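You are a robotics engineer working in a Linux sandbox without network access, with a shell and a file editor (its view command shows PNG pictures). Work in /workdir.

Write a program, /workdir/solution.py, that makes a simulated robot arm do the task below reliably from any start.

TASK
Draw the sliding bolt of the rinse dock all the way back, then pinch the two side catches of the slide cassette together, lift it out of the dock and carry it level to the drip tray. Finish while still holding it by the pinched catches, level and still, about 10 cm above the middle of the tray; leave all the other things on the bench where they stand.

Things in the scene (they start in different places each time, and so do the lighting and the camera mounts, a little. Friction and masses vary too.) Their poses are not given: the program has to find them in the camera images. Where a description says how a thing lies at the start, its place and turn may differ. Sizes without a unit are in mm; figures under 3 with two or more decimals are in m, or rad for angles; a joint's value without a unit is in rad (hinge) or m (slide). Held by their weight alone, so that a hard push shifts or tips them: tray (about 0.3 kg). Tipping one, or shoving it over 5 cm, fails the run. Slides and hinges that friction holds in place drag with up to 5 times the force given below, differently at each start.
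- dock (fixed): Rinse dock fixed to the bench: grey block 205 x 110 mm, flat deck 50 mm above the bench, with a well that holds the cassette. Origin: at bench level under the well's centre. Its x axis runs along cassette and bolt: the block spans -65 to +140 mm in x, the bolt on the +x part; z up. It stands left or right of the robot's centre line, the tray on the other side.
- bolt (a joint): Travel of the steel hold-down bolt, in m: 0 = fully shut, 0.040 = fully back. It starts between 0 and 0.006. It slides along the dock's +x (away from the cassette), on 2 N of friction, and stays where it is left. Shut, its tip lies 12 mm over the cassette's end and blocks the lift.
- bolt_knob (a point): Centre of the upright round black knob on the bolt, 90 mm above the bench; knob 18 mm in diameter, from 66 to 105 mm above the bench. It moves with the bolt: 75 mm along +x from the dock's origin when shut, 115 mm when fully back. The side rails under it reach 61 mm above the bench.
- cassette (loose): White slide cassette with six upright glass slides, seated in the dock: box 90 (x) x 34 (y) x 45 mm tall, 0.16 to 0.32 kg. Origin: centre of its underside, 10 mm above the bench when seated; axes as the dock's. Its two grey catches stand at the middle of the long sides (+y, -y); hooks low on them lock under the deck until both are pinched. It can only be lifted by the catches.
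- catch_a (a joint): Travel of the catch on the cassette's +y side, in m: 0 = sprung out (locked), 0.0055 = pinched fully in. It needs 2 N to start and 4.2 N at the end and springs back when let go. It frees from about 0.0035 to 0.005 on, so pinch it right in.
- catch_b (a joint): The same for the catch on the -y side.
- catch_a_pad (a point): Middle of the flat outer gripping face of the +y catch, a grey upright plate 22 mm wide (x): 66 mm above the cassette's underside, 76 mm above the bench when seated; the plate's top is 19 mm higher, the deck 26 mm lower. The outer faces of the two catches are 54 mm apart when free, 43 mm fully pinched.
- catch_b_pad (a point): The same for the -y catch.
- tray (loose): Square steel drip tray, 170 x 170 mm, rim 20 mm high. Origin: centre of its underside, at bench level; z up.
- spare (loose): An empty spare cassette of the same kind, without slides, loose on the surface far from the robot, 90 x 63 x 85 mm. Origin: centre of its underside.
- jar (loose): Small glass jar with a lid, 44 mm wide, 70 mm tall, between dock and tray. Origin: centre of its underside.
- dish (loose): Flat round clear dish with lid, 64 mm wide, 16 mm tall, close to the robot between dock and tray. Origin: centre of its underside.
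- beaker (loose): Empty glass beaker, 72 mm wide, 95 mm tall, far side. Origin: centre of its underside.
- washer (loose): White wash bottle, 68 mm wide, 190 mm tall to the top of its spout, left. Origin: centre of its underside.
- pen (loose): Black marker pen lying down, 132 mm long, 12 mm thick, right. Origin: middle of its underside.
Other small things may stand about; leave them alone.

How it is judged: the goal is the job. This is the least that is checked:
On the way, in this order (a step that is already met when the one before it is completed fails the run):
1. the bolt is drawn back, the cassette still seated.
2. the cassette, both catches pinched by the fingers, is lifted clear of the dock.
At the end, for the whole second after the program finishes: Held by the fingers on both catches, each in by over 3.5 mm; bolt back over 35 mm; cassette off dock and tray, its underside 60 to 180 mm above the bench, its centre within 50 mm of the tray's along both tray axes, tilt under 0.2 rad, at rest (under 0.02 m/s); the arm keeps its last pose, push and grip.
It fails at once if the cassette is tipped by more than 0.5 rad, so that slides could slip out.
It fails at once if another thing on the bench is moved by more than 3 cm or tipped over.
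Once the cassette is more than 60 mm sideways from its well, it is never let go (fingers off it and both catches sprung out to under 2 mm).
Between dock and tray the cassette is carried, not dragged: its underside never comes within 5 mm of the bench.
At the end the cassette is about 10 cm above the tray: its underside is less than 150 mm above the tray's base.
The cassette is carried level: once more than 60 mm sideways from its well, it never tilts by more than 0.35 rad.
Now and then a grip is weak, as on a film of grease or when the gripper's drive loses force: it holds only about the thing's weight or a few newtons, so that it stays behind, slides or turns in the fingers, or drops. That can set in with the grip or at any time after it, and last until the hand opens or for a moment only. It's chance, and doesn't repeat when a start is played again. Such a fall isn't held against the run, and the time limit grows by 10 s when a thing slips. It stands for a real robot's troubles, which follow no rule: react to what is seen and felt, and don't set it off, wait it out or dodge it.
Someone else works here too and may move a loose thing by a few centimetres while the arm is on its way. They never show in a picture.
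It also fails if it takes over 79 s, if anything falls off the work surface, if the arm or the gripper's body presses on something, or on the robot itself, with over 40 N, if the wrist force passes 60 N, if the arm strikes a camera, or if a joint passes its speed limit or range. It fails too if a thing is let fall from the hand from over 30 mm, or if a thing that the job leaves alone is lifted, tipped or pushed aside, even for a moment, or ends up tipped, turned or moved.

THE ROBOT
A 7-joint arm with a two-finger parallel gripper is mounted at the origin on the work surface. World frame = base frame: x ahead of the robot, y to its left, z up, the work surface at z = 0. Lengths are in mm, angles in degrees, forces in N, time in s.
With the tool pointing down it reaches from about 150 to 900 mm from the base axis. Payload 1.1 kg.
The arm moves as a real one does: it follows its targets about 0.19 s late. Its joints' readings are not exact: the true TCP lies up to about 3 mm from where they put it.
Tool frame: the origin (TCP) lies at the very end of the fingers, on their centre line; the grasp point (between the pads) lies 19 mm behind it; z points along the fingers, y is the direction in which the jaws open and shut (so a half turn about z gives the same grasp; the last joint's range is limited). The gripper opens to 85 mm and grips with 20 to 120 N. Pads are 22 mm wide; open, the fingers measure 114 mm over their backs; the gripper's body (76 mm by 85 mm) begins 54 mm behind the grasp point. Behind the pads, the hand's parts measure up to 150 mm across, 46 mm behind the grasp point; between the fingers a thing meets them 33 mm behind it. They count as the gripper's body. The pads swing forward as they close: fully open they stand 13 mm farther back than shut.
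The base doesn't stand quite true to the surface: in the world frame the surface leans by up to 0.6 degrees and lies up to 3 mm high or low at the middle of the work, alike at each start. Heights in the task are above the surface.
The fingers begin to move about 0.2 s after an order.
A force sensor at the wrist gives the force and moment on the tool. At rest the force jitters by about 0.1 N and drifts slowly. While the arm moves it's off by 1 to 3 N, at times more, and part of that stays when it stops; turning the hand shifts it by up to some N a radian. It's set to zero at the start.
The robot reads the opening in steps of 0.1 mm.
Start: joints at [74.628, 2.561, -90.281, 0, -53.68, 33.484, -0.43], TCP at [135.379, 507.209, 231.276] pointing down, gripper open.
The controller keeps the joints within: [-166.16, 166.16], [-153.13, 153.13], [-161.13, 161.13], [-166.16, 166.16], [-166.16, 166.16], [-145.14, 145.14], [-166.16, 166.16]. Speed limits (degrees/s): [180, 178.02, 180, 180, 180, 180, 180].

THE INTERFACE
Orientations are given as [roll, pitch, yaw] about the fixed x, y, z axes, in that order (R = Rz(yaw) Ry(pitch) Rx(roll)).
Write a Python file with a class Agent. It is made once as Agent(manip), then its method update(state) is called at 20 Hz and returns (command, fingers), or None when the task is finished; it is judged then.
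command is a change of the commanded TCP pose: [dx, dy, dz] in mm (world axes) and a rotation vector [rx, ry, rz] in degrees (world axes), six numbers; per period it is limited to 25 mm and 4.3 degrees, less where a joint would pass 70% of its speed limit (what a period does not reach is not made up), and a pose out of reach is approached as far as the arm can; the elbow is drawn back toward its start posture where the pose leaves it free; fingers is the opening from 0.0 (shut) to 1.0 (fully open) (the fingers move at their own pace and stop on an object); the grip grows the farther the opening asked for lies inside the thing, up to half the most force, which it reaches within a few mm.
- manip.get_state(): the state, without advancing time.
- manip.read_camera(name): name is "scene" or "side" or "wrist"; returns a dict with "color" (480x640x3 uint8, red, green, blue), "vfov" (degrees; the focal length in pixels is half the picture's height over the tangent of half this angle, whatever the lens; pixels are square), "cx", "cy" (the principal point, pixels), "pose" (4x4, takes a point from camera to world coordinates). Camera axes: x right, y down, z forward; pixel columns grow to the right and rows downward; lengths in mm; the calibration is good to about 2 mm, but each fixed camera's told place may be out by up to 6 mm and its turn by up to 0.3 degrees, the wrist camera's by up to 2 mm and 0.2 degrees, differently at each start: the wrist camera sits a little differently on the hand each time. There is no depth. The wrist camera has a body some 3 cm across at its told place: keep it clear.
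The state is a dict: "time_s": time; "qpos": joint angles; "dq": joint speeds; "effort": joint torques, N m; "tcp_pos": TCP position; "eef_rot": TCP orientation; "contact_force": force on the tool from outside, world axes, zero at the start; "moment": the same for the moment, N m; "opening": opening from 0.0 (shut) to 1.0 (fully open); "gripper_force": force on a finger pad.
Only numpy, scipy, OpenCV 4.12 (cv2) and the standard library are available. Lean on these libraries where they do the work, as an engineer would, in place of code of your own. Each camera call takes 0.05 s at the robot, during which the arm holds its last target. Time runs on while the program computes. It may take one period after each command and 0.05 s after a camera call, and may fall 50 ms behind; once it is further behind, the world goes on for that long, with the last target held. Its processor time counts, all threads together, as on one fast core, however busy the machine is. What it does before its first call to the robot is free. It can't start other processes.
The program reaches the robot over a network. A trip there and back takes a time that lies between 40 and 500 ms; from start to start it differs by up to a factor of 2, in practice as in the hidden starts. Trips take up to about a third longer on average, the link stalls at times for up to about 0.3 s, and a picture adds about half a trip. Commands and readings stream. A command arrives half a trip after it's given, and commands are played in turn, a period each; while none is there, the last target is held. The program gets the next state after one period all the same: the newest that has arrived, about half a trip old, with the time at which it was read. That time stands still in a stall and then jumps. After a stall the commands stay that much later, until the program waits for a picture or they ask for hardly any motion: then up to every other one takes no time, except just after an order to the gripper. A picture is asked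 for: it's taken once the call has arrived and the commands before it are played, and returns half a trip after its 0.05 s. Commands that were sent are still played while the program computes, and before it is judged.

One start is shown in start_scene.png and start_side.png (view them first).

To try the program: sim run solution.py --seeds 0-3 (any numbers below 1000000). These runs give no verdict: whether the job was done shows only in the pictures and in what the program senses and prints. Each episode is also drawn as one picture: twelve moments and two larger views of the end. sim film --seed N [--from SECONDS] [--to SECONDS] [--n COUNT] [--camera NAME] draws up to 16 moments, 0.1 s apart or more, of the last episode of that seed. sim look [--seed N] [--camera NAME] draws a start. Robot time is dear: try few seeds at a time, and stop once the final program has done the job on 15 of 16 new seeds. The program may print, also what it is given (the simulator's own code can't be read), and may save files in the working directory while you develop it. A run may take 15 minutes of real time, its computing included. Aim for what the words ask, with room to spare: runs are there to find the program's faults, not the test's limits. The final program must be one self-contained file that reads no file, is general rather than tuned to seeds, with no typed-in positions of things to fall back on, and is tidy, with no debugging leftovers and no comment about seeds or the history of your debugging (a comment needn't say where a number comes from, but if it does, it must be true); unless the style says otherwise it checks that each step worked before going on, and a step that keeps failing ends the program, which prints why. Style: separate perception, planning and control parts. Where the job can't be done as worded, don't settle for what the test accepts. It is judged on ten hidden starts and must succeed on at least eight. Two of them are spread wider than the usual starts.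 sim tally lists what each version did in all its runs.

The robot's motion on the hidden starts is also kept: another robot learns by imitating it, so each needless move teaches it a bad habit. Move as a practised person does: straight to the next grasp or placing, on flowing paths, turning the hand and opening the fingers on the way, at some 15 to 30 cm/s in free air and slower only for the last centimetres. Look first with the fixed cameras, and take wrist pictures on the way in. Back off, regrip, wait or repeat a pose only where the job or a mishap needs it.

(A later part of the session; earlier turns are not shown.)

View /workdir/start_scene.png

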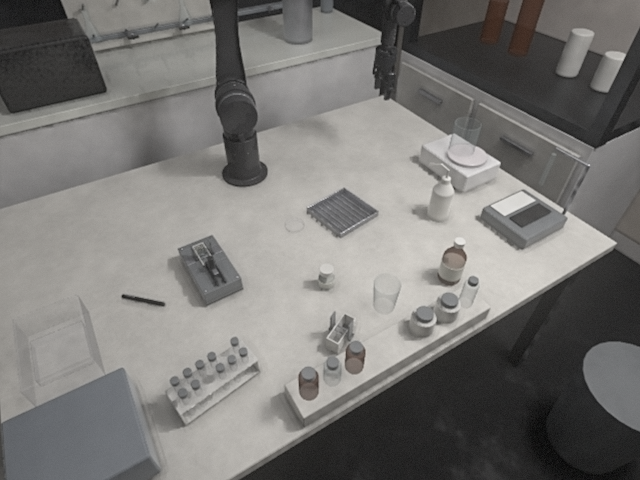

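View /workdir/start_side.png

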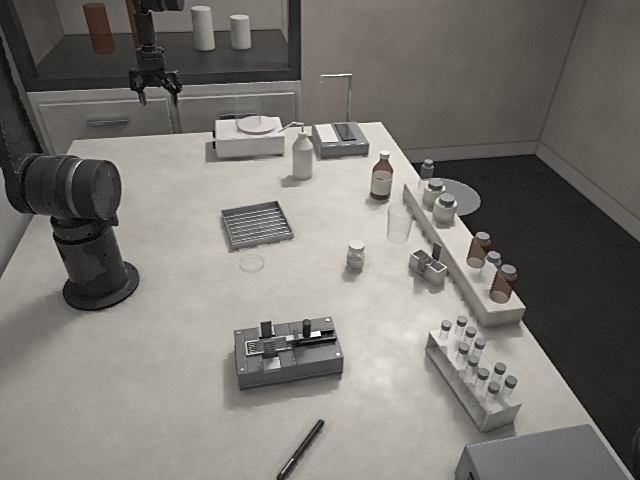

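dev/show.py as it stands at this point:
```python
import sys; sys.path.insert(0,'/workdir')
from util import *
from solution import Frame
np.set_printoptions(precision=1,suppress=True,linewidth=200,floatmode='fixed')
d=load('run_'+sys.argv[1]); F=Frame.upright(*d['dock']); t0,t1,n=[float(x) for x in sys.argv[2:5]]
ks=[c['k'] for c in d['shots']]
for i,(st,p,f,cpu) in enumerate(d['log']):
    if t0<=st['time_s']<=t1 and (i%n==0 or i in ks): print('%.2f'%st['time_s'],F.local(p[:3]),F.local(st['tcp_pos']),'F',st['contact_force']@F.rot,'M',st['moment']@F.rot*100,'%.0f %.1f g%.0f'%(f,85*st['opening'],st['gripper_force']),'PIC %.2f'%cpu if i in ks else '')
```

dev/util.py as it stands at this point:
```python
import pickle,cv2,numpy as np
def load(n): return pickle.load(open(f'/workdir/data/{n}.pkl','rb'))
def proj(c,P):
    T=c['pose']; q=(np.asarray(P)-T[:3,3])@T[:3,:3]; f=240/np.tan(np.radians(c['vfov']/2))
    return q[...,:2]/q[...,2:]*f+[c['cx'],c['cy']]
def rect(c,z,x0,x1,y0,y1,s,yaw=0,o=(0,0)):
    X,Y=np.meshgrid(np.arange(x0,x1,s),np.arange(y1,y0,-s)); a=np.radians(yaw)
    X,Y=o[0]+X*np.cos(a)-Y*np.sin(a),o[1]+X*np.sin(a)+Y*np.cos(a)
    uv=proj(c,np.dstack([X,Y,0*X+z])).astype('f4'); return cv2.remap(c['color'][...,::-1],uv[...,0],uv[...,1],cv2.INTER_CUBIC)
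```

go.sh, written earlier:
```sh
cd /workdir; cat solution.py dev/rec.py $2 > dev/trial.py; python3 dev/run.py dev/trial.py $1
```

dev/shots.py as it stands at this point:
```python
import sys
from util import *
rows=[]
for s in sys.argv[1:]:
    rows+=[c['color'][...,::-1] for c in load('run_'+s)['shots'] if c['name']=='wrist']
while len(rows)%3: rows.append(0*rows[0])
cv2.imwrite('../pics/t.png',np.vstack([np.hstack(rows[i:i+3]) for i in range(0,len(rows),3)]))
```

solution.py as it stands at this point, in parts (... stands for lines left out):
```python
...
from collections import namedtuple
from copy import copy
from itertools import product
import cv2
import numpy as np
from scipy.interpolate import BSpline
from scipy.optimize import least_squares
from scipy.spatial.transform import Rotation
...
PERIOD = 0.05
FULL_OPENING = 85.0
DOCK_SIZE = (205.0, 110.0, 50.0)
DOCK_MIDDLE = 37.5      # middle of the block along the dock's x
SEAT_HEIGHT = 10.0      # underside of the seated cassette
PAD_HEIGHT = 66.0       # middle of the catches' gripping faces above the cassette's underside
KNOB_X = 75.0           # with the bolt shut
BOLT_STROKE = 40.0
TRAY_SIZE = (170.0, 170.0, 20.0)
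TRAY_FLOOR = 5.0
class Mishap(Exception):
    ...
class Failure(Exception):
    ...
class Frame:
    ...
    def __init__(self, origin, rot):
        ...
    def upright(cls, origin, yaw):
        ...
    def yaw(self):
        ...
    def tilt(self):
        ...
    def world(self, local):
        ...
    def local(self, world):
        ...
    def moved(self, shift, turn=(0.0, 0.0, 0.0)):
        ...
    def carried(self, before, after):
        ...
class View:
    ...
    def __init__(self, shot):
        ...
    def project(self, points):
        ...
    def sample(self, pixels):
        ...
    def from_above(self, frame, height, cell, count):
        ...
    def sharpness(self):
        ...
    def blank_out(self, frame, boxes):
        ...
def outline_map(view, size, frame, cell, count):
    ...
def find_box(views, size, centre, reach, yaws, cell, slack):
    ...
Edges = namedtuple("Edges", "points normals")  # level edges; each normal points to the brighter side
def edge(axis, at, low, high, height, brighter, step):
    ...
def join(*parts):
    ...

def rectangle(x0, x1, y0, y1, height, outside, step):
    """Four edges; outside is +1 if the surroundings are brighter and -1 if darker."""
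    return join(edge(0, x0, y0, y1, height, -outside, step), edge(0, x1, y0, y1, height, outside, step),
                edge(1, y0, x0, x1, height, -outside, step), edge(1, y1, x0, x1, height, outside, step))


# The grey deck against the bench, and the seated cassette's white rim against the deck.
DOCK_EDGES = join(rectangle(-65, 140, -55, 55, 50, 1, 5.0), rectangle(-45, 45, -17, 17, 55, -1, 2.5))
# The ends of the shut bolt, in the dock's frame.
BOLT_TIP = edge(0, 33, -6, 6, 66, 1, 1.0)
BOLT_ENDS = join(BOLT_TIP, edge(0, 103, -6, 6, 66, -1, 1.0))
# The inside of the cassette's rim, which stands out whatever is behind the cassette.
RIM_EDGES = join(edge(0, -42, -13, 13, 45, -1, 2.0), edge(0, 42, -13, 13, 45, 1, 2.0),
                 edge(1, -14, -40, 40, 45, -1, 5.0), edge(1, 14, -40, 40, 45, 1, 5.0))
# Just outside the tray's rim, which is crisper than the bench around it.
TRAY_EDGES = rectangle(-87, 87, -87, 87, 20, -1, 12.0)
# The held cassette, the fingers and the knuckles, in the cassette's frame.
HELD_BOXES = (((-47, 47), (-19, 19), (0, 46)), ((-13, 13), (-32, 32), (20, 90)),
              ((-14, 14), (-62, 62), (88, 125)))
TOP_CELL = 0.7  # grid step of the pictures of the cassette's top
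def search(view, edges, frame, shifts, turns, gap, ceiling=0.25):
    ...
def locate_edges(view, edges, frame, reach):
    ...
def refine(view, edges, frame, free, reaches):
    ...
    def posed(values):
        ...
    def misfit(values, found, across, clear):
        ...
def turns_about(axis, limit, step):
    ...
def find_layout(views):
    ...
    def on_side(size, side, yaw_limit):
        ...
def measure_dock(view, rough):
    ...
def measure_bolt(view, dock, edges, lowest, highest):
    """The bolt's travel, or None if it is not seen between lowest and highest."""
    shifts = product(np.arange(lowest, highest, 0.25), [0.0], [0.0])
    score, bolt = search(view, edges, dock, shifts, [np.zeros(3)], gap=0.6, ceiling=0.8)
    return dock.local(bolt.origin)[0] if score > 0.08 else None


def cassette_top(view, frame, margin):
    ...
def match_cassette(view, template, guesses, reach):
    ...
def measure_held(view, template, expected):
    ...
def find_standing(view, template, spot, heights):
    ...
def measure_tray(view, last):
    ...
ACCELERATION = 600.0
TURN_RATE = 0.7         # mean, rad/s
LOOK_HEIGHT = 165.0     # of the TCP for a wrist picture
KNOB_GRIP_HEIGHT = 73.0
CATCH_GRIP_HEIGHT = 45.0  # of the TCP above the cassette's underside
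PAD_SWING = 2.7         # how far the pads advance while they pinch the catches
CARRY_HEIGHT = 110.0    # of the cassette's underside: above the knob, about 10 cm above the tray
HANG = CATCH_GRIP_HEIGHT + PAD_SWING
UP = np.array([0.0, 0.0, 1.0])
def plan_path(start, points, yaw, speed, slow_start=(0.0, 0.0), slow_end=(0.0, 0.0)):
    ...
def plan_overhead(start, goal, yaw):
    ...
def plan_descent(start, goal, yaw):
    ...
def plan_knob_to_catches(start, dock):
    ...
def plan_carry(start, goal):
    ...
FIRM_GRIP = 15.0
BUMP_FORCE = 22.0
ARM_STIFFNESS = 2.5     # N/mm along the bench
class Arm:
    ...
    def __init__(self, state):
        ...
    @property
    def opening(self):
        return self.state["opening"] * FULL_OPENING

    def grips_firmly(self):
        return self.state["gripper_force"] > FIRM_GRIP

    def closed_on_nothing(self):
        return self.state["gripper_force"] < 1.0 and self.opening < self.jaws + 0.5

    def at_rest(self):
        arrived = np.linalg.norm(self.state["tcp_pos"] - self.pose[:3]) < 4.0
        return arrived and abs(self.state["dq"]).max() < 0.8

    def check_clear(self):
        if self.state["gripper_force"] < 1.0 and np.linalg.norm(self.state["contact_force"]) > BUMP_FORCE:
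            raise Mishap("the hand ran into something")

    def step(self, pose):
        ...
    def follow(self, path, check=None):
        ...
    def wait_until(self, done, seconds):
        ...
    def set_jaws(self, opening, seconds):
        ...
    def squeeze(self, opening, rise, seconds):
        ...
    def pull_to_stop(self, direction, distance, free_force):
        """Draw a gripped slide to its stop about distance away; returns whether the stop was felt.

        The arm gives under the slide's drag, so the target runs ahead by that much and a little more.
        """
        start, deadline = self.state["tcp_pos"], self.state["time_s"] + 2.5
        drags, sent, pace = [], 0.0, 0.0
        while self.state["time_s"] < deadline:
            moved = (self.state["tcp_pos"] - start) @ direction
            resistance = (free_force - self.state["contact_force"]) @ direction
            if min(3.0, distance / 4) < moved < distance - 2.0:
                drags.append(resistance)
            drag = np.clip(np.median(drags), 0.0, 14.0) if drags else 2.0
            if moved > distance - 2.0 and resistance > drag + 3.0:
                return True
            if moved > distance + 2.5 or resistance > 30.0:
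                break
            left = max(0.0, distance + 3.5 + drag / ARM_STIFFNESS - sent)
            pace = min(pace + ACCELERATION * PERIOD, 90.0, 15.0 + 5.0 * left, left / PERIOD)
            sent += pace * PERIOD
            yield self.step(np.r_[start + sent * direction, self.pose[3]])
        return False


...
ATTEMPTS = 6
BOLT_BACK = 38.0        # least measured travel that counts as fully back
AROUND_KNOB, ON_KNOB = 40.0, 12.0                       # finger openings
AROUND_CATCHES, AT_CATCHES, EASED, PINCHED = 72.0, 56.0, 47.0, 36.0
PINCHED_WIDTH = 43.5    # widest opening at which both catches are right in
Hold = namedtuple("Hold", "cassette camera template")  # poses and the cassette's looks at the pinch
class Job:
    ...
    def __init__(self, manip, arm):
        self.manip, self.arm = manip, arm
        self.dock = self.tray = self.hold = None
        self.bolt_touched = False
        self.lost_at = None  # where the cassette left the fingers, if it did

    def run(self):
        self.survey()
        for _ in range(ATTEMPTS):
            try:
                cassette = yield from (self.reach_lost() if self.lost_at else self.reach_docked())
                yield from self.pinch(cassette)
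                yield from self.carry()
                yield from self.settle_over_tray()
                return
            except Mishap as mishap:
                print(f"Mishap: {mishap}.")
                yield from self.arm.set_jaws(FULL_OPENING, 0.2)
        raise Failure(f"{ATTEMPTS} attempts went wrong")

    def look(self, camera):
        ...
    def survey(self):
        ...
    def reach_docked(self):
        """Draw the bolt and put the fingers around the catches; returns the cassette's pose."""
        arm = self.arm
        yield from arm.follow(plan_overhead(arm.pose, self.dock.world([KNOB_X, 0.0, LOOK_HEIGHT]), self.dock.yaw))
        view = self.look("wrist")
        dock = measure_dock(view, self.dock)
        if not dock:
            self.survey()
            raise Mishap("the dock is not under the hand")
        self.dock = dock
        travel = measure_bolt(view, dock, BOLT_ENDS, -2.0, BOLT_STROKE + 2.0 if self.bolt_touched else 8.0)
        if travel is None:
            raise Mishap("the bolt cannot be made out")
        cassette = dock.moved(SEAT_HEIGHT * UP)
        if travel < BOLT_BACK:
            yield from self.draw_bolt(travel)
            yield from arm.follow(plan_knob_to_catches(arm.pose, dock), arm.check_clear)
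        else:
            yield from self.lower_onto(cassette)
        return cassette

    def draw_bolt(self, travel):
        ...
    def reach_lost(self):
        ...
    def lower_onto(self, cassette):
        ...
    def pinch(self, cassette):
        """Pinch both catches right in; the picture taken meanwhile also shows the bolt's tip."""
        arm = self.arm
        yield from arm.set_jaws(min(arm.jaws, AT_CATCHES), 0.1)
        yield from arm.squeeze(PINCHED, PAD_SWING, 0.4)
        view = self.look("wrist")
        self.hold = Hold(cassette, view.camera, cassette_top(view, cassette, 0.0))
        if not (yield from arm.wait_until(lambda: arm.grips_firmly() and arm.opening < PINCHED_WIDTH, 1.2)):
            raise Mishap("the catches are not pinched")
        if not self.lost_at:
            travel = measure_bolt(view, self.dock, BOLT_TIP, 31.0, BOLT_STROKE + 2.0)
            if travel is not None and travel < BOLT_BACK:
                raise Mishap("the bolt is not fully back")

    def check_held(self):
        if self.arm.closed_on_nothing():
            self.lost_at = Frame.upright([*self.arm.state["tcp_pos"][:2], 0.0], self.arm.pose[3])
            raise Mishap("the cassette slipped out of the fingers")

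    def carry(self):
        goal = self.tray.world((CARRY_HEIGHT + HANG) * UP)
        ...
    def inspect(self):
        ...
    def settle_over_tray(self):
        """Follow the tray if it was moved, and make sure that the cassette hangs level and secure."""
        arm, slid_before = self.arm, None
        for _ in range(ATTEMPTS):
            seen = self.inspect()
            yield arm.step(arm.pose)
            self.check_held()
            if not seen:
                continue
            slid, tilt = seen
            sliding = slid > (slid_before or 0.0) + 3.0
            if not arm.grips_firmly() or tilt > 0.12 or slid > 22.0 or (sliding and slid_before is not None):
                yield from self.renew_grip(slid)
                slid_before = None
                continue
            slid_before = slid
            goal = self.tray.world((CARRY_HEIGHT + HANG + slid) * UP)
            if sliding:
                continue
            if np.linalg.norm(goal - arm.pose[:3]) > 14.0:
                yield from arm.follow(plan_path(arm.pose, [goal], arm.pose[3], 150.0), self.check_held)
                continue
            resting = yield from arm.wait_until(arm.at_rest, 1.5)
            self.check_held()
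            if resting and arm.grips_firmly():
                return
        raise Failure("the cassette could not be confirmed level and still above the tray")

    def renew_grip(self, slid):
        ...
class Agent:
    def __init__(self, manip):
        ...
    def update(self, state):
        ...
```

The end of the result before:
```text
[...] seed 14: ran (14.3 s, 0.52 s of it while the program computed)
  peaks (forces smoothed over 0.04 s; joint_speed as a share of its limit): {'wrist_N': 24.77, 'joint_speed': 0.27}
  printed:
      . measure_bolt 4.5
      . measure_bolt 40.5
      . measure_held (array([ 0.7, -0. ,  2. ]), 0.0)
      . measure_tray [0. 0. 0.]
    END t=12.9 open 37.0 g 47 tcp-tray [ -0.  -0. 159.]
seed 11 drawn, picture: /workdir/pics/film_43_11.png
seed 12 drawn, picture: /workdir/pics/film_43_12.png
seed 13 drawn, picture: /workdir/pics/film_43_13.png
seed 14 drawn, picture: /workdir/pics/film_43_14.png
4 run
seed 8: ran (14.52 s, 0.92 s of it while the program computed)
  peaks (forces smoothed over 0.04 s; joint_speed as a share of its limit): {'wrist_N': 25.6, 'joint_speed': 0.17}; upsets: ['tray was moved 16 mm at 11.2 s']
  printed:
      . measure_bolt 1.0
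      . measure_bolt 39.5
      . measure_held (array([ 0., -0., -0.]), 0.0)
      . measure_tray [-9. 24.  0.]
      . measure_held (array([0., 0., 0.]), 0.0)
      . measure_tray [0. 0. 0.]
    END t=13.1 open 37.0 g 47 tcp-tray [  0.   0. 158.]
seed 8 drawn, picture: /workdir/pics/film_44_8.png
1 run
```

```bash
cd /workdir/dev; python3 show.py 11 3.3 6.3 2 | cut -c1-130; cat > inj.py <<'E'

_B2=Agent
class Agent(_B2):
    done=False; n=0
    def update(s,st):
        c=super().update(st)
        if c is None or s.done or not _J or not _J[0].dock: return c
        j=_J[0]; p=j.dock.local(s.arm.pose[:3]); cmd,f=c
        if MODE=='knob' and s.arm.jaws==12 and p[0]>AT: f=22/85; s.n=1
        elif MODE=='knob' and s.n: s.done=True
        if MODE=='stay' and s.arm.jaws==36 and p[2]>58:
            if p[2]<100: f=53.5/85
            else: s.done=True
        if MODE=='slide' and s.arm.jaws==36 and np.hypot(*p[:2])>150:
            s.n+=1; f=AT[0]/85; s.done=s.n>=AT[1]
        if MODE=='low' and s.arm.jaws==47: s.n=1
        if MODE=='low' and s.n and s.arm.jaws==36 and s.arm.pose[2]>54:
            if s.arm.pose[2]<100: f=56/85
            else: s.done=True
        return cmd,f
if FORCE:
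    _in=Job.inspect
    def _f(s):
        r=_in(s)
        if not hasattr(s,'once'): s.once=1; return r[0],0.2
        return r
    Job.inspect=_f
E
t(){ echo "== $1"; (echo "MODE,AT,FORCE=$1"; cat inj.py) > inj_now.py; sh go.sh $2 dev/inj_now.py | grep -v -e drawn -e printed -e ' run$'; }
t "'knob',95,0" 3; t "'stay',0,0" 4; t "'slide',(53,5),0" 5; t "'none',0,1" 6;  t "'low',0,1" 7
```

```text
3.54 [ 73.3   1.7 163.0] [ 71.3   2.0 168.8] F [-2.7  1.5  0.3] M [-0.7 -1.9  3.1] 40 85.0 g0 
3.64 [ 74.1   1.3 154.1] [ 72.1   2.3 167.6] F [-2.9  2.2  0.2] M [-0.9 -0.5  4.7] 40 85.0 g0 
3.74 [ 75.1   0.7 139.4] [ 72.6   2.7 167.1] F [-3.2  2.1  0.4] M [0.8 0.1 3.5] 40 85.0 g0 
3.84 [ 75.8   0.4 122.5] [ 73.3   2.9 164.5] F [-2.2  2.0  0.2] M [-1.9 -0.4  3.8] 40 79.4 g0 
3.94 [ 76.2   0.1 105.5] [ 74.2   2.6 157.3] F [-2.7  2.3  0.8] M [-0.2 -1.0  2.3] 40 65.9 g0 
4.04 [76.4  0.0 91.3] [ 75.0   1.9 144.7] F [-2.6  2.4  0.5] M [-0.0 -0.9  1.1] 40 51.4 g0 
4.14 [76.5  0.0 82.9] [ 75.5   1.1 129.0] F [-3.7  1.2 -1.4] M [-0.2 -0.8  2.7] 40 40.2 g0 
4.24 [76.5  0.0 76.0] [ 75.9   0.5 112.6] F [-3.3  2.6 -1.0] M [-0.8 -0.6  2.9] 40 39.9 g0 
4.34 [76.5 -0.0 73.0] [75.9  0.0 98.1] F [-2.4  1.9 -0.8] M [-0.8  0.3  2.5] 40 39.9 g0 
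4.44 [76.5 -0.0 73.0] [76.0 -0.0 87.7] F [-3.0  2.3 -0.2] M [ 0.1 -0.1  4.7] 12 39.9 g0 
4.54 [76.5 -0.0 73.0] [76.3  0.2 80.4] F [-3.4  2.7 -0.1] M [-2.3 -1.9  4.3] 12 39.9 g0 
4.64 [76.5 -0.0 73.0] [76.3  0.2 76.2] F [-3.2  2.0  0.1] M [-2.4 -1.1  3.1] 12 39.9 g0 
4.74 [76.5 -0.0 73.0] [76.5  0.4 74.7] F [-3.0  2.3 -0.3] M [-0.2 -0.7  5.1] 12 35.3 g0 
4.84 [76.5 -0.0 73.0] [76.7  0.6 74.4] F [-2.8  2.1  0.0] M [-1.1 -0.3  2.9] 12 20.6 g0 
4.94 [81.3  1.3 74.5] [76.8  1.3 74.5] F [-7.7  2.0  9.9] M [-2.6 88.7  9.8] 12 16.4 g63 
5.04 [90.3  1.3 74.5] [76.8  1.3 74.5] F [-7.6  2.0 10.4] M [-4.2 85.7  7.7] 12 16.4 g63 
5.14 [99.3  1.3 74.5] [76.8  1.2 74.4] F [-9.8  3.2 14.5] M [ 15.0 120.9   8.3] 12 16.4 g63 
5.24 [108.3   1.3  74.5] [78.1  1.2 74.4] F [-13.4   3.5  14.4] M [ 32.5 176.5  11.9] 12 16.4 g63 
5.34 [116.2   1.3  74.5] [84.0  1.2 74.4] F [-13.8   4.3  13.5] M [ 47.7 175.8   8.5] 12 16.4 g63 
5.44 [120.6   1.3  74.5] [92.1  1.3 74.4] F [-13.8   4.5  13.8] M [ 43.9 175.1  10.4] 12 16.4 g63 
5.54 [123.1   1.3  74.5] [100.8   1.3  74.5] F [-13.4   4.9  14.3] M [ 44.4 172.8   9.0] 12 16.4 g63 
5.64 [123.3   1.3  74.5] [108.6   1.4  74.5] F [-13.5   4.4  13.6] M [ 43.1 169.8  10.1] 12 16.4 g63 
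5.74 [123.3   1.3  74.5] [114.3   1.4  74.5] F [-13.0   3.2  14.1] M [ 44.3 168.7  10.6] 12 16.4 g63 
5.84 [123.3   1.3  74.5] [115.1   1.4  74.4] F [-22.9   4.9  18.8] M [ 75.0 332.5  10.5] 72 16.4 g64 
5.94 [123.3   1.3  74.5] [115.1   1.4  74.3] F [-25.1   4.4  20.6] M [ 65.0 365.7   8.5] 72 16.4 g64 
6.04 [120.5   1.2  74.4] [115.1   1.4  74.3] F [-26.0   4.2  20.9] M [ 64.5 377.5   7.3] 72 16.4 g64 
6.14 [112.0   1.1  74.2] [116.7   1.5  74.1] F [-1.8  1.3 -0.2] M [-3.9 -5.7  3.3] 72 21.1 g0 
6.24 [98.0  0.9 73.4] [120.6   0.5  73.4] F [-2.4  1.6 -0.1] M [-5.0 -1.6  3.3] 72 35.8 g0 
== 'knob',95,0
seed 3: ran (21.12 s, 0.76 s of it while the program computed)
  peaks (forces smoothed over 0.04 s; joint_speed as a share of its limit): {'wrist_N': 20.38, 'joint_speed': 0.24}; upsets: ['tray was moved 25 mm at 2.5 s']
      . measure_bolt 4.2
    Mishap: the bolt's end stop was not felt.
      . measure_bolt 26.0
    Mishap: the bolt's end stop was not felt.
      . measure_bolt 37.8
      . measure_bolt 40.3
      . measure_held (array([0.7, 0. , 2. ]), 0.0)
      . measure_tray [-21.  27.   0.]
      . measure_held (array([ 0.7, -0. ,  2. ]), 0.0)
      . measure_tray [0. 0. 0.]
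    END t=19.7 open 36.9 g 46 tcp-tray [  1.   0. 156.]
== 'stay',0,0
seed 4: ran (17.37 s, 0.82 s of it while the program computed)
  peaks (forces smoothed over 0.04 s; joint_speed as a share of its limit): {'wrist_N': 32.31, 'joint_speed': 0.19}
      . measure_bolt 4.7
      . measure_bolt 39.7
    Mishap: the cassette slipped out of the fingers.
      . find_standing (array([-1.2, -0.2,  9.2]), 0.1)
      . measure_bolt 39.7
      . measure_held (array([-0.7, -0. , -0. ]), 0.0)
      . measure_tray [0. 0. 0.]
    END t=16.0 open 37.0 g 50 tcp-tray [  0.   1. 158.]
== 'slide',(53,5),0
seed 5: ran (14.0 s, 0.54 s of it while the program computed)
  peaks (forces smoothed over 0.04 s; joint_speed as a share of its limit): {'wrist_N': 22.89, 'joint_speed': 0.22}
      . measure_bolt 6.2
      . measure_bolt 40.5
      . measure_held (array([0.7, 0. , 2. ]), 0.0)
      . measure_tray [0. 0. 0.]
    END t=12.6 open 37.0 g 48 tcp-tray [ -0.  -0. 158.]
== 'none',0,1
seed 6: ran (16.09 s, 0.85 s of it while the program computed)
  peaks (forces smoothed over 0.04 s; joint_speed as a share of its limit): {'wrist_N': 23.2, 'joint_speed': 0.18}
      . measure_bolt 5.8
      . measure_bolt 40.0
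      . measure_held (array([0., 0., 0.]), 0.0)
      . measure_tray [-9.  0.  0.]
    The cassette is slipping: renewing the grip in the tray.
      . measure_held (array([ 0., -0.,  2.]), 0.0)
      . measure_tray [0. 0. 0.]
    END t=14.7 open 37.0 g 46 tcp-tray [ -0.   1. 157.]
== 'low',0,1
seed 7: ran (22.02 s, 1.28 s of it while the program computed)
  peaks (forces smoothed over 0.04 s; joint_speed as a share of its limit): {'wrist_N': 31.71, 'joint_speed': 0.25}
      . measure_bolt 3.5
      . measure_bolt 40.8
      . measure_held (array([-0.7, -0.7, -2. ]), 0.0)
      . measure_tray [-0. -3.  0.]
    The cassette is slipping: renewing the grip in the tray.
      . measure_held None
      . measure_tray [0. 0. 0.]
    Mishap: the cassette slipped out of the fingers.
      . find_standing (array([-6.6, -0.9,  3.9]), 0.7)
      . measure_held (array([-0.7,  0. ,  0. ]), 0.0)
      . measure_tray [0. 0. 0.]
    END t=20.6 open 37.0 g 48 tcp-tray [ -0.   0. 159.]
```

```bash
cd /workdir/dev; cat > t8.py <<'E'
import sys,time; sys.path.insert(0,'/workdir')
from util import *
from solution import *
a=np.radians(np.arange(0,360,15)); n=np.c_[np.cos(a),np.sin(a),0*a]
KN=Edges([75,0,105]+9*n,n)
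sides=join(*[edge(1,sg*7,90,102,66,-sg,2.) for sg in (1,-1)])
ims=[]
for nm,i in [('run_3',0),('run_3',1),('run_3',2)]+[(f'run_{s}',0) for s in (1,2,4,5,6,7,8,9,10,11,12,13,14)]:
    d=load(nm); c=[c for c in d['shots'] if c['name']=='wrist'][i]; v=View(c); F=measure_dock(v,Frame.upright(*d['dock'])); o_=[]
    for E,gap,ceil in ((BOLT_ENDS,.6,.8),(KN,1.2,.8),(join(BOLT_ENDS,KN),1.,.5),(join(BOLT_ENDS,KN),1.5,.8)):
        q=np.arange(-2,42,.25); sc=np.array([search(v,E,F,[[x,0,0]],[np.zeros(3)],gap,ceil)[0] for x in q]); k=sc.argmax(); o=np.where(abs(q-q[k])>3,sc,0)
        o_.append('%5.2f %.2f (%5.2f %.2f)'%(q[k],sc[k],q[o.argmax()],o.max()))
    print(nm,' | '.join(o_)); ims.append(cv2.resize(c['color'][90:340,300:460,::-1],None,fx=2,fy=2))
cv2.imwrite('../pics/t.png',np.vstack([np.hstack(ims[i:i+5]) for i in (0,5,10)]))
E
python3 t8.py
```

View /workdir/pics/t.png

```text
run_3  4.25 0.26 (26.00 0.23) |  3.00 0.23 (24.75 0.14) |  3.75 0.25 (26.25 0.14) |  3.00 0.27 (26.75 0.15)
run_3 26.00 0.39 (19.00 0.26) | 19.75 0.29 ( 4.75 0.15) | 19.25 0.25 (25.75 0.15) | 18.75 0.29 (26.50 0.23)
run_3 37.75 0.34 (26.25 0.30) | 37.75 0.31 ( 0.25 0.17) | 37.75 0.24 (26.50 0.11) | 37.25 0.33 (26.75 0.17)
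run_1  4.50 0.34 (35.75 0.05) |  5.25 0.14 (15.25 0.13) |  5.50 0.25 ( 1.00 0.05) |  5.50 0.29 (35.25 0.06)
run_2  4.00 0.35 (24.50 0.12) |  3.25 0.17 (15.25 0.17) |  4.50 0.24 (25.00 0.13) |  4.75 0.32 (25.50 0.14)
run_4  4.75 0.45 (26.25 0.18) |  5.25 0.25 ( 8.75 0.10) |  5.00 0.33 (26.50 0.09) |  5.25 0.38 (34.00 0.06)
run_5  6.25 0.44 (26.00 0.16) |  6.50 0.25 ( 3.00 0.21) |  6.50 0.32 (29.00 0.13) |  6.75 0.37 (29.00 0.13)
run_6  5.75 0.53 (26.00 0.18) |  6.50 0.45 ( 3.25 0.24) |  6.00 0.38 (26.00 0.11) |  6.50 0.49 (26.50 0.14)
run_7  3.50 0.23 (26.50 0.11) |  2.00 0.14 ( 7.50 0.11) |  3.25 0.20 (25.75 0.07) |  3.75 0.20 (25.50 0.11)
run_8  1.00 0.64 (41.25 0.11) | -2.00 0.20 ( 9.75 0.16) |  1.25 0.32 (41.25 0.11) |  1.75 0.41 (41.75 0.16)
run_9  4.75 0.40 (27.75 0.12) |  4.75 0.15 (13.25 0.12) |  5.00 0.26 (27.75 0.07) |  5.50 0.31 (26.75 0.08)
run_10  4.25 0.56 (26.00 0.21) |  5.00 0.31 ( 1.75 0.15) |  4.75 0.37 (26.25 0.14) |  5.25 0.43 (26.75 0.16)
run_11  1.50 0.58 (28.25 0.08) |  1.25 0.22 (41.75 0.14) |  1.50 0.34 (28.25 0.07) |  1.75 0.43 (41.75 0.09)
run_12  1.75 0.52 (26.25 0.08) |  2.25 0.30 (-2.00 0.14) |  2.00 0.36 (22.25 0.08) |  1.50 0.41 (41.75 0.12)
run_13  2.50 0.42 (25.50 0.10) |  2.75 0.24 (11.25 0.10) |  2.75 0.34 (26.00 0.06) |  3.50 0.40 (26.50 0.10)
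run_14  4.50 0.42 (35.75 0.08) |  5.25 0.21 (-2.00 0.10) |  5.00 0.29 (26.50 0.06) |  5.25 0.30 (25.75 0.08)
```

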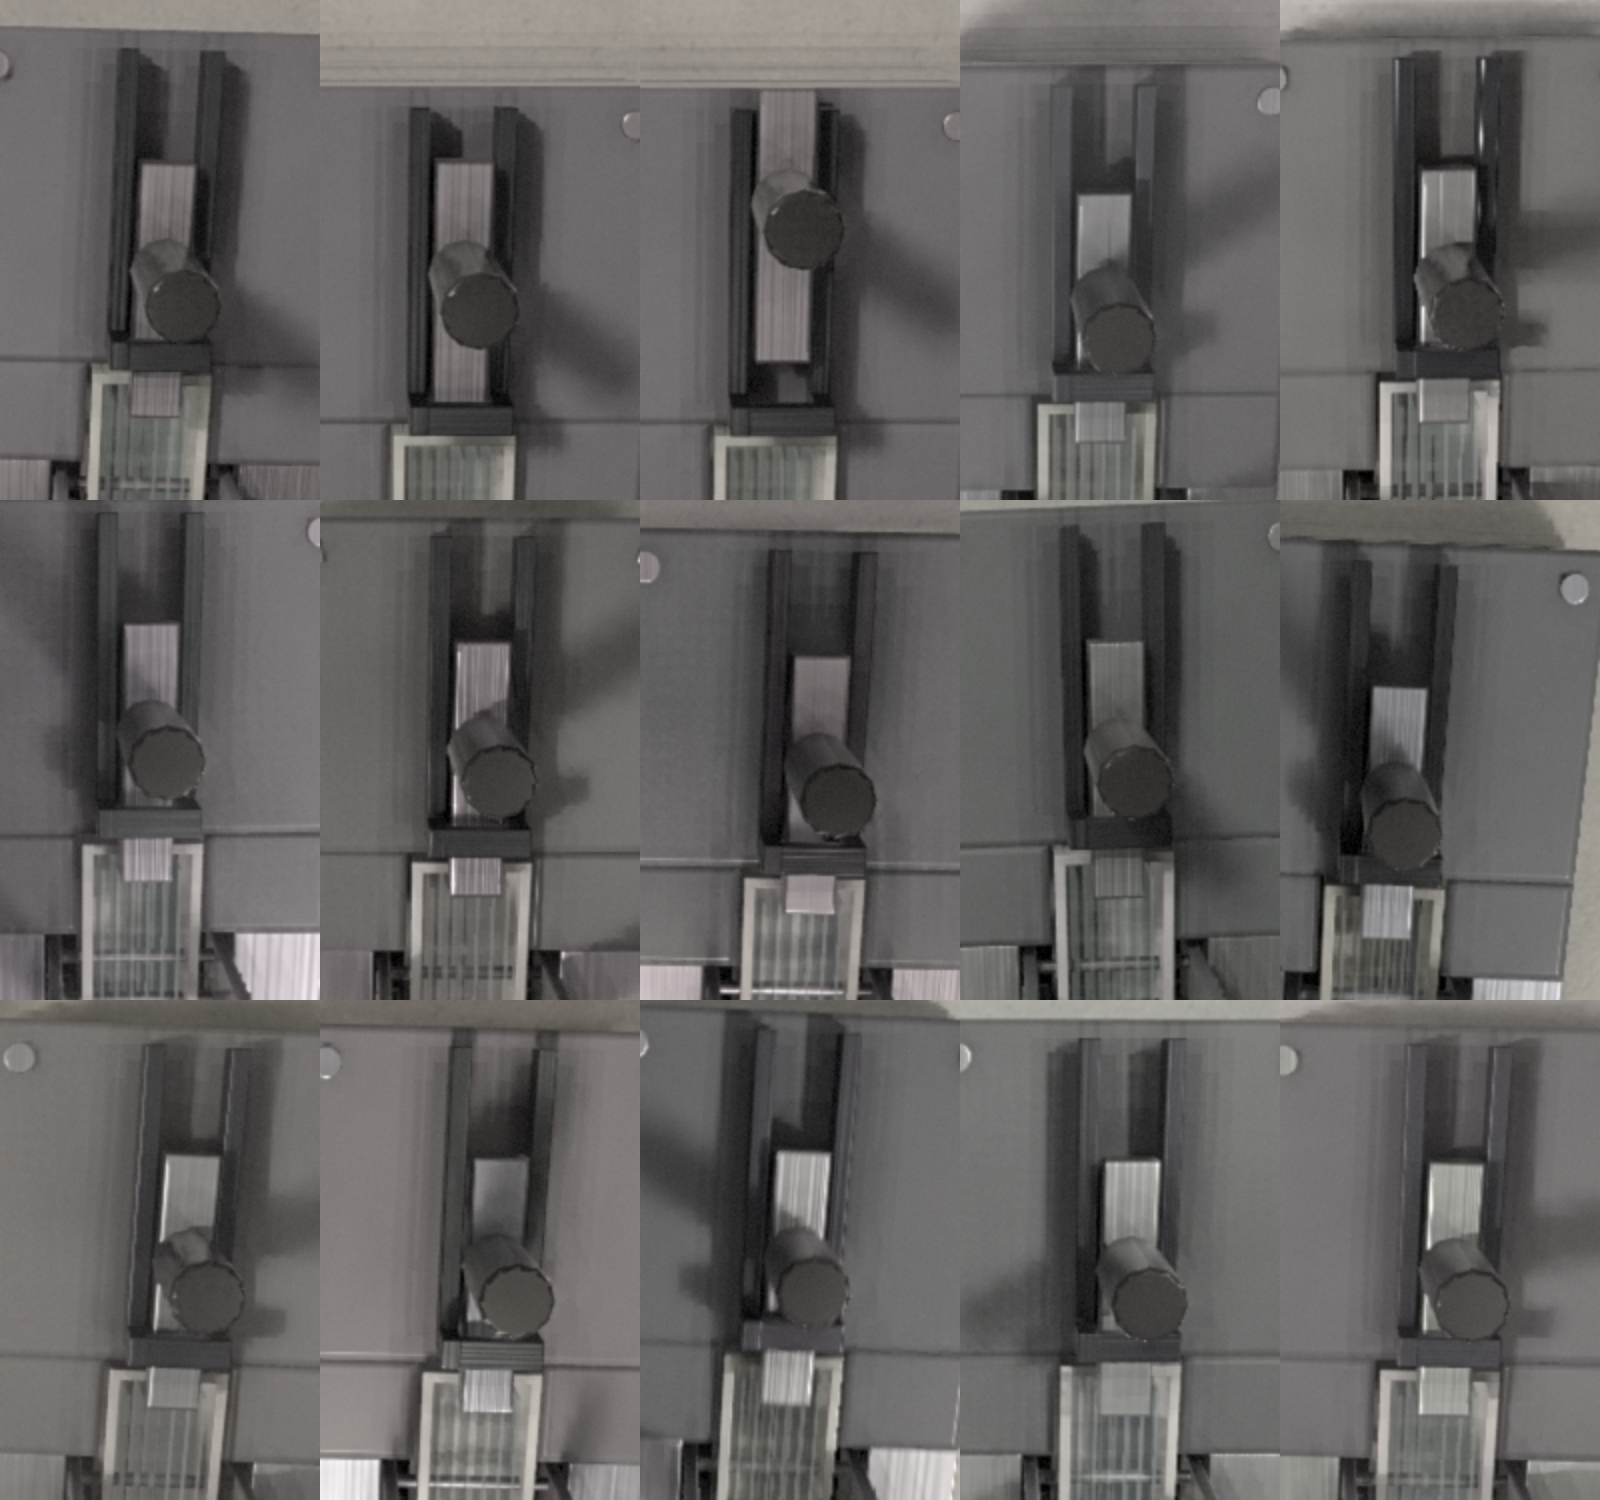

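```bash
cd /workdir; python3 - <<'E'
s=open('solution.py').read()
s=s.replace('''# The grey deck against''','''def dark_disc(centre, radius):
    angles = np.radians(np.arange(0, 360, 15))
    normals = np.column_stack([np.cos(angles), np.sin(angles), np.zeros(len(angles))])
    return Edges(centre + radius * normals, normals)


# The grey deck against''')
s=s.replace("# The ends of the shut bolt, in","# The two ends of the shut bolt and the top of its knob, in")
s=s.replace("BOLT_ENDS = join(BOLT_TIP, edge(0, 103, -6, 6, 66, -1, 1.0))","BOLT_EDGES = join(BOLT_TIP, edge(0, 103, -6, 6, 66, -1, 1.0), dark_disc([KNOB_X, 0.0, 105.0], 9.0))").replace("BOLT_ENDS","BOLT_EDGES")
s=s.replace("gap=0.6, ceiling=0.8","gap=0.8, ceiling=0.7").replace("distance + 3.5 + drag","distance + 3.0 + drag")
s=s.replace('''    def check_held(self):
''','''    def check_held(self):
''')
s=s.replace('''        for _ in range(ATTEMPTS):
            seen = self.inspect()
''','''        for _ in range(ATTEMPTS):
            seen = self.inspect()
''')
open('solution.py','w').write(s)
E
cd dev; sed -i 's/^sides=.*/BOLT_ENDS=BOLT_EDGES/; s/for E,gap,ceil in .*/for E,gap,ceil in ((BOLT_EDGES,.8,.7),):/' t8.py; python3 t8.py
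t(){ echo "== $1"; (echo "MODE,AT,FORCE=$1"; cat inj.py) > inj_now.py; sh go.sh $2 dev/inj_now.py | grep -v -e drawn -e printed -e ' run$'; }
t "'knob',95,0" 3;  t "'slide',(54.2,5),0" 5; python3 show.py 5 9.5 12 1 | cut -c1-140
```

```text
run_3  3.75 0.26 (26.00 0.16)
run_3 19.50 0.25 (25.75 0.20)
run_3 37.75 0.30 (26.25 0.14)
run_1  4.75 0.28 (-1.25 0.05)
run_2  4.25 0.27 (24.75 0.11)
run_4  4.75 0.38 (26.25 0.09)
run_5  6.25 0.37 (29.00 0.11)
run_6  5.75 0.46 (26.00 0.12)
run_7  3.25 0.23 (26.25 0.06)
run_8  1.00 0.38 (41.00 0.10)
run_9  5.00 0.30 (27.75 0.07)
run_10  4.25 0.43 (26.25 0.14)
run_11  1.50 0.40 (28.25 0.07)
run_12  2.00 0.39 (22.50 0.07)
run_13  2.75 0.39 (25.75 0.05)
run_14  4.75 0.32 (26.50 0.06)
== 'knob',95,0
seed 3: ran (17.9 s, 0.82 s of it while the program computed)
  peaks (forces smoothed over 0.04 s; joint_speed as a share of its limit): {'wrist_N': 20.71, 'joint_speed': 0.24}; upsets: ['tray was moved 25 mm at 2.5 s']
      . measure_bolt 3.8
    Mishap: the bolt's end stop was not felt.
      . measure_bolt 19.3
      . measure_bolt 40.0
      . measure_held (array([0.7, 0. , 2. ]), 0.0)
      . measure_tray [-21.  27.   0.]
      . measure_held (array([0.7, 0. , 2. ]), 0.0)
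      . measure_tray [0. 0. 0.]
    END t=16.5 open 36.9 g 46 tcp-tray [  1.   0. 156.]
== 'slide',(54.2,5),0
seed 5: ran (14.86 s, 0.83 s of it while the program computed)
  peaks (forces smoothed over 0.04 s; joint_speed as a share of its limit): {'wrist_N': 21.38, 'joint_speed': 0.22}
      . measure_bolt 6.2
      . measure_bolt 40.3
    Mishap: the cassette slipped out of the fingers.
      . find_standing None
      . find_standing None
      . find_standing None
    Stopping: the cassette slipped out and is not standing upright where it fell.
    END t=12.3 open 85.0 g 0 tcp-tray [  11. -141.  164.]
9.51 [-0.0  0.0 91.5] [-0.2  0.3 60.1] F [ 4.8 -1.4 -2.7] M [ -8.6 -31.6 -13.0] 36 37.0 g47 
9.56 [-0.0  0.0 97.0] [-0.8  0.5 61.6] F [ 7.8 -1.1 -3.4] M [ -6.2 -88.7  -9.4] 36 37.0 g47 
9.61 [  0.0   0.0 103.0] [-0.9  0.5 64.8] F [ 8.6 -1.4 -2.9] M [  -3.0 -112.7   -9.0] 36 37.0 g47 
9.66 [ -0.0   0.0 110.6] [-0.9  0.5 69.6] F [ 8.1 -1.8 -2.5] M [  -6.1 -104.2   -9.8] 36 37.0 g47 
9.71 [ -0.0   0.0 119.6] [-0.9  0.5 75.3] F [ 7.9 -0.8 -2.6] M [ -5.3 -85.8  -9.6] 36 37.0 g47 
9.76 [  0.0   0.0 128.4] [-0.8  0.5 81.2] F [ 7.0 -1.1 -1.9] M [ -6.1 -73.5 -12.3] 36 37.0 g47 
9.81 [ -0.0   0.0 135.7] [-0.8  0.5 87.0] F [ 5.9 -1.7 -2.3] M [ -6.6 -62.7 -10.5] 36 37.0 g47 
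9.86 [ -0.3   1.1 141.7] [-0.8  0.5 92.9] F [ 5.9 -1.1 -2.4] M [ -7.6 -60.1 -10.1] 36 37.0 g47 
9.91 [ -0.9   3.3 146.6] [-0.8  0.5 99.1] F [ 5.3 -0.4 -3.0] M [-10.3 -59.1 -10.5] 36 37.0 g47 
9.96 [ -1.8   6.8 150.8] [ -1.4   0.6 106.1] F [ 3.2 -0.6 -3.1] M [ -7.1 -24.7 -12.1] 36 37.0 g48 
10.01 [ -3.1  11.7 154.2] [ -1.6   0.5 113.7] F [ 3.8 -0.8 -1.7] M [ -7.6 -23.5 -13.2] 36 37.0 g48 
10.06 [ -4.8  18.3 156.9] [ -1.0   0.4 121.6] F [ 4.8 -1.8 -1.6] M [ -7.5 -27.1 -12.6] 36 37.0 g48 
10.11 [ -7.1  26.8 158.7] [ -0.4   0.4 129.3] F [ 5.2 -0.9 -1.5] M [ -8.5 -30.1 -12.5] 36 37.0 g48 
10.16 [ -9.7  36.8 159.4] [ -0.3   0.5 136.2] F [ 4.2 -1.6 -1.4] M [-12.9 -30.3 -13.2] 36 37.0 g48 
10.21 [-12.5  47.4 159.4] [ -0.7   1.5 142.1] F [ 4.7 -1.9 -1.9] M [-15.4 -28.9 -10.9] 36 37.0 g48 
10.26 [-15.3  58.0 159.4] [ -1.5   4.2 146.9] F [ 4.7 -2.9 -2.6] M [-14.2 -27.2 -11.9] 36 37.0 g48 
10.31 [-18.1  68.6 159.4] [ -2.5   8.4 151.1] F [ 3.5 -1.1 -2.8] M [-16.1 -22.7 -13.0] 36 37.0 g48 
10.36 [-20.9  79.2 159.4] [ -2.7  14.1 155.5] F [ 3.8 -1.8 -1.7] M [-14.2 -28.5 -13.4] 36 37.0 g48 
10.41 [-23.7  89.8 159.4] [ -3.3  21.4 158.9] F [ 4.9 -1.5 -1.5] M [-13.9 -36.4 -11.4] 36 37.0 g48 
10.46 [-26.5 100.4 159.4] [ -5.7  30.3 160.6] F [ 4.4 -0.8 -2.2] M [-12.0 -32.7 -13.9] 36 37.0 g48 
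10.51 [-29.3 111.0 159.4] [ -9.4  40.3 161.1] F [ 3.4 -1.5 -1.8] M [ -9.0 -24.5 -10.6] 36 37.0 g48 
10.56 [-32.1 121.6 159.4] [-12.9  50.7 161.0] F [ 3.4 -1.4 -1.9] M [ -8.3 -24.0 -11.6] 36 37.0 g48 
10.61 [-34.9 132.2 159.4] [-15.9  61.1 161.0] F [ 4.2 -0.5 -2.9] M [ -7.3 -25.7 -13.5] 36 37.0 g48 
10.66 [-37.7 142.8 159.4] [-18.7  71.6 161.1] F [ 4.0 -0.6 -3.0] M [ -7.6 -26.8 -10.4] 36 37.0 g48 
10.71 [-40.5 153.4 159.4] [-21.4  82.1 161.2] F [ 4.0 -0.6 -2.5] M [ -9.4 -27.0 -10.4] 36 37.0 g48 
10.76 [-43.3 164.0 159.4] [-24.2  92.7 161.3] F [ 5.3  0.3 -3.2] M [ -8.0 -25.7 -12.5] 36 37.0 g48 
10.81 [-46.1 174.6 159.4] [-27.0 103.2 161.4] F [ 5.2 -0.3 -3.3] M [ -6.3 -28.6 -12.1] 36 37.0 g48 
10.86 [-48.9 185.2 159.4] [-29.8 113.8 161.4] F [ 4.3 -0.8 -3.0] M [ -6.4 -26.7 -12.2] 36 37.0 g48 
10.91 [-51.7 195.8 159.4] [-32.6 124.4 161.4] F [ 3.5 -1.2 -2.0] M [ -8.7 -29.2 -11.4] 36 37.0 g48 
10.96 [-54.5 206.4 159.4] [-35.4 134.9 161.4] F [ 4.4 -0.3 -1.4] M [ -9.0 -29.3 -12.1] 36 37.0 g48 
11.01 [-57.3 217.0 159.4] [-38.2 145.5 161.4] F [ 4.2 -0.9 -1.8] M [ -7.0 -27.3 -11.5] 36 37.0 g48 
11.06 [-60.1 227.7 159.4] [-41.0 156.1 161.4] F [ 5.4 -0.3 -1.0] M [ -8.6 -28.9 -11.6] 36 41.7 g10 
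11.11 [-62.9 238.3 159.4] [-43.8 166.7 161.4] F [ 4.9 -0.4 -1.8] M [ -8.1 -27.1 -13.0] 36 48.9 g3 
11.16 [-65.7 248.9 159.4] [-46.6 177.3 161.4] F [ 5.1 -0.6 -0.1] M [ -7.5 -26.3 -13.7] 36 53.9 g0 
11.21 [-68.4 259.5 159.4] [-49.2 187.9 161.7] F [ 4.8 -1.3 -0.8] M [ -8.3 -26.7 -12.0] 36 54.1 g0 
11.26 [-71.2 270.1 159.4] [-51.8 198.6 161.9] F [ 3.5 -0.2 -0.3] M [ -7.6 -27.7 -11.6] 36 54.1 g0 
11.31 [-74.0 280.7 159.4] [-54.6 209.2 162.0] F [ 4.0  0.3 -0.8] M [ -7.5 -27.7 -12.7] 36 49.6 g0 
11.36 [-76.8 291.3 159.4] [-57.4 219.7 162.0] F [ 4.5 -0.8 -0.3] M [ -8.0 -26.5 -11.8] 36 42.2 g0 
11.41 [-76.8 291.3 159.4] [-60.2 230.3 162.0] F [ 4.3 -1.2  0.4] M [ -7.3 -27.6 -13.1] 85 36.4 g0 
11.46 [-76.8 291.3 159.4] [-63.0 240.9 162.0] F [ 3.8 -1.6  0.5] M [ -8.4 -27.5 -12.3] 85 36.1 g0 
11.51 [-76.8 291.3 159.4] [-65.9 251.5 162.0] F [ 4.4 -0.9 -0.4] M [ -8.1 -27.0 -12.3] 85 36.1 g0 
11.56 [-76.8 291.3 159.4] [-68.7 262.1 162.0] F [ 4.1 -1.1  0.0] M [ -8.1 -27.9 -11.4] 85 36.1 g0 
11.61 [-76.8 291.2 160.0] [-71.4 272.2 162.0] F [4.9 0.7 0.2] M [ -1.9 -25.8 -12.4] 85 36.1 g0 
11.66 [-76.5 289.9 161.5] [-73.6 280.3 162.0] F [4.0 0.4 0.7] M [ -0.1 -24.9 -10.5] 85 36.1 g0 
11.71 [-75.7 286.9 162.8] [-75.0 285.6 161.8] F [ 4.3 -0.9  0.4] M [ -0.9 -26.7 -12.4] 85 36.1 g0 
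11.76 [-74.5 282.6 163.9] [-75.8 288.5 161.7] F [ 4.0 -1.1 -0.2] M [ -3.1 -24.5 -10.1] 85 40.7 g0 
11.81 [-72.9 276.9 164.8] [-76.3 290.0 161.5] F [ 4.0 -1.2 -0.1] M [ -5.7 -26.0 -13.0] 85 48.0 g0 
11.86 [-71.0 269.9 165.5] [-76.5 290.6 161.4] F [ 4.2 -1.3  0.1] M [ -4.4 -24.7 -12.0] 85 55.3 g0 
11.91 [-68.8 261.6 166.0] [-76.6 290.6 161.4] F [ 4.5 -1.4 -0.0] M [ -8.0 -26.9 -12.0] 85 62.6 g0 
11.96 [-66.5 253.3 166.4] [-76.7 290.2 161.4] F [ 4.1 -0.7 -0.1] M [ -5.5 -27.3 -11.5] 85 69.6 g0
```

```bash
cd /workdir; python3 - <<'E'
s=open('solution.py').read()
s=s.replace('''        if self.arm.closed_on_nothing():
            self.lost_at = Frame.upright([*self.arm.state["tcp_pos"][:2], 0.0], self.arm.pose[3])
''','''        arm = self.arm
        if arm.touches():
            self.last_felt = arm.state["tcp_pos"]
        elif arm.opening < arm.jaws + 0.5:
            self.lost_at = Frame.upright([*self.last_felt[:2], 0.0], arm.pose[3])
''')
s=s.replace('''    def closed_on_nothing(self):
        return self.state["gripper_force"] < 1.0 and self.opening < self.jaws + 0.5
''','''    def touches(self):
        return self.state["gripper_force"] > 1.0
''').replace('if self.state["gripper_force"] < 1.0 and np','if not self.touches() and np')
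s=s.replace("        self.lost_at = None  # where the cassette left the fingers, if it did\n","        self.last_felt = None  # where the fingers last felt the cassette\n        self.lost_at = None    # where to look for the cassette once it is out of its seat\n")
open('solution.py','w').write(s)
E
cd dev; t(){ echo "== $1"; (echo "MODE,AT,FORCE=$1"; cat inj.py) > inj_now.py; sh go.sh $2 dev/inj_now.py | grep -v -e drawn -e printed -e ' run$'; }
t "'slide',(54.2,3),0" 5-6; python3 shots.py 5 6
```

```text
== 'slide',(54.2,3),0
seed 5: ran (14.57 s, 0.88 s of it while the program computed)
  peaks (forces smoothed over 0.04 s; joint_speed as a share of its limit): {'wrist_N': 21.38, 'joint_speed': 0.22}
      . measure_bolt 6.2
      . measure_bolt 40.5
      . measure_held (array([-0., -0., -4.]), 0.0)
      . measure_tray [0. 0. 0.]
      . measure_held (array([ 0.,  0., -4.]), 0.0)
      . measure_tray [ 3. -0.  0.]
    END t=13.2 open 36.9 g 43 tcp-tray [ -3.   1. 158.]
seed 6: ran (13.02 s, 0.83 s of it while the program computed)
  peaks (forces smoothed over 0.04 s; joint_speed as a share of its limit): {'wrist_N': 20.83, 'joint_speed': 0.18}
      . measure_bolt 5.7
      . measure_bolt 39.7
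      . measure_held (array([-0.7, -0. , -4. ]), 0.0)
      . measure_tray [-9.  0.  0.]
      . measure_held (array([-0.7, -0. , -4. ]), 0.0)
      . measure_tray [0. 0. 0.]
    END t=11.7 open 36.9 g 43 tcp-tray [  9.  -0. 158.]
```

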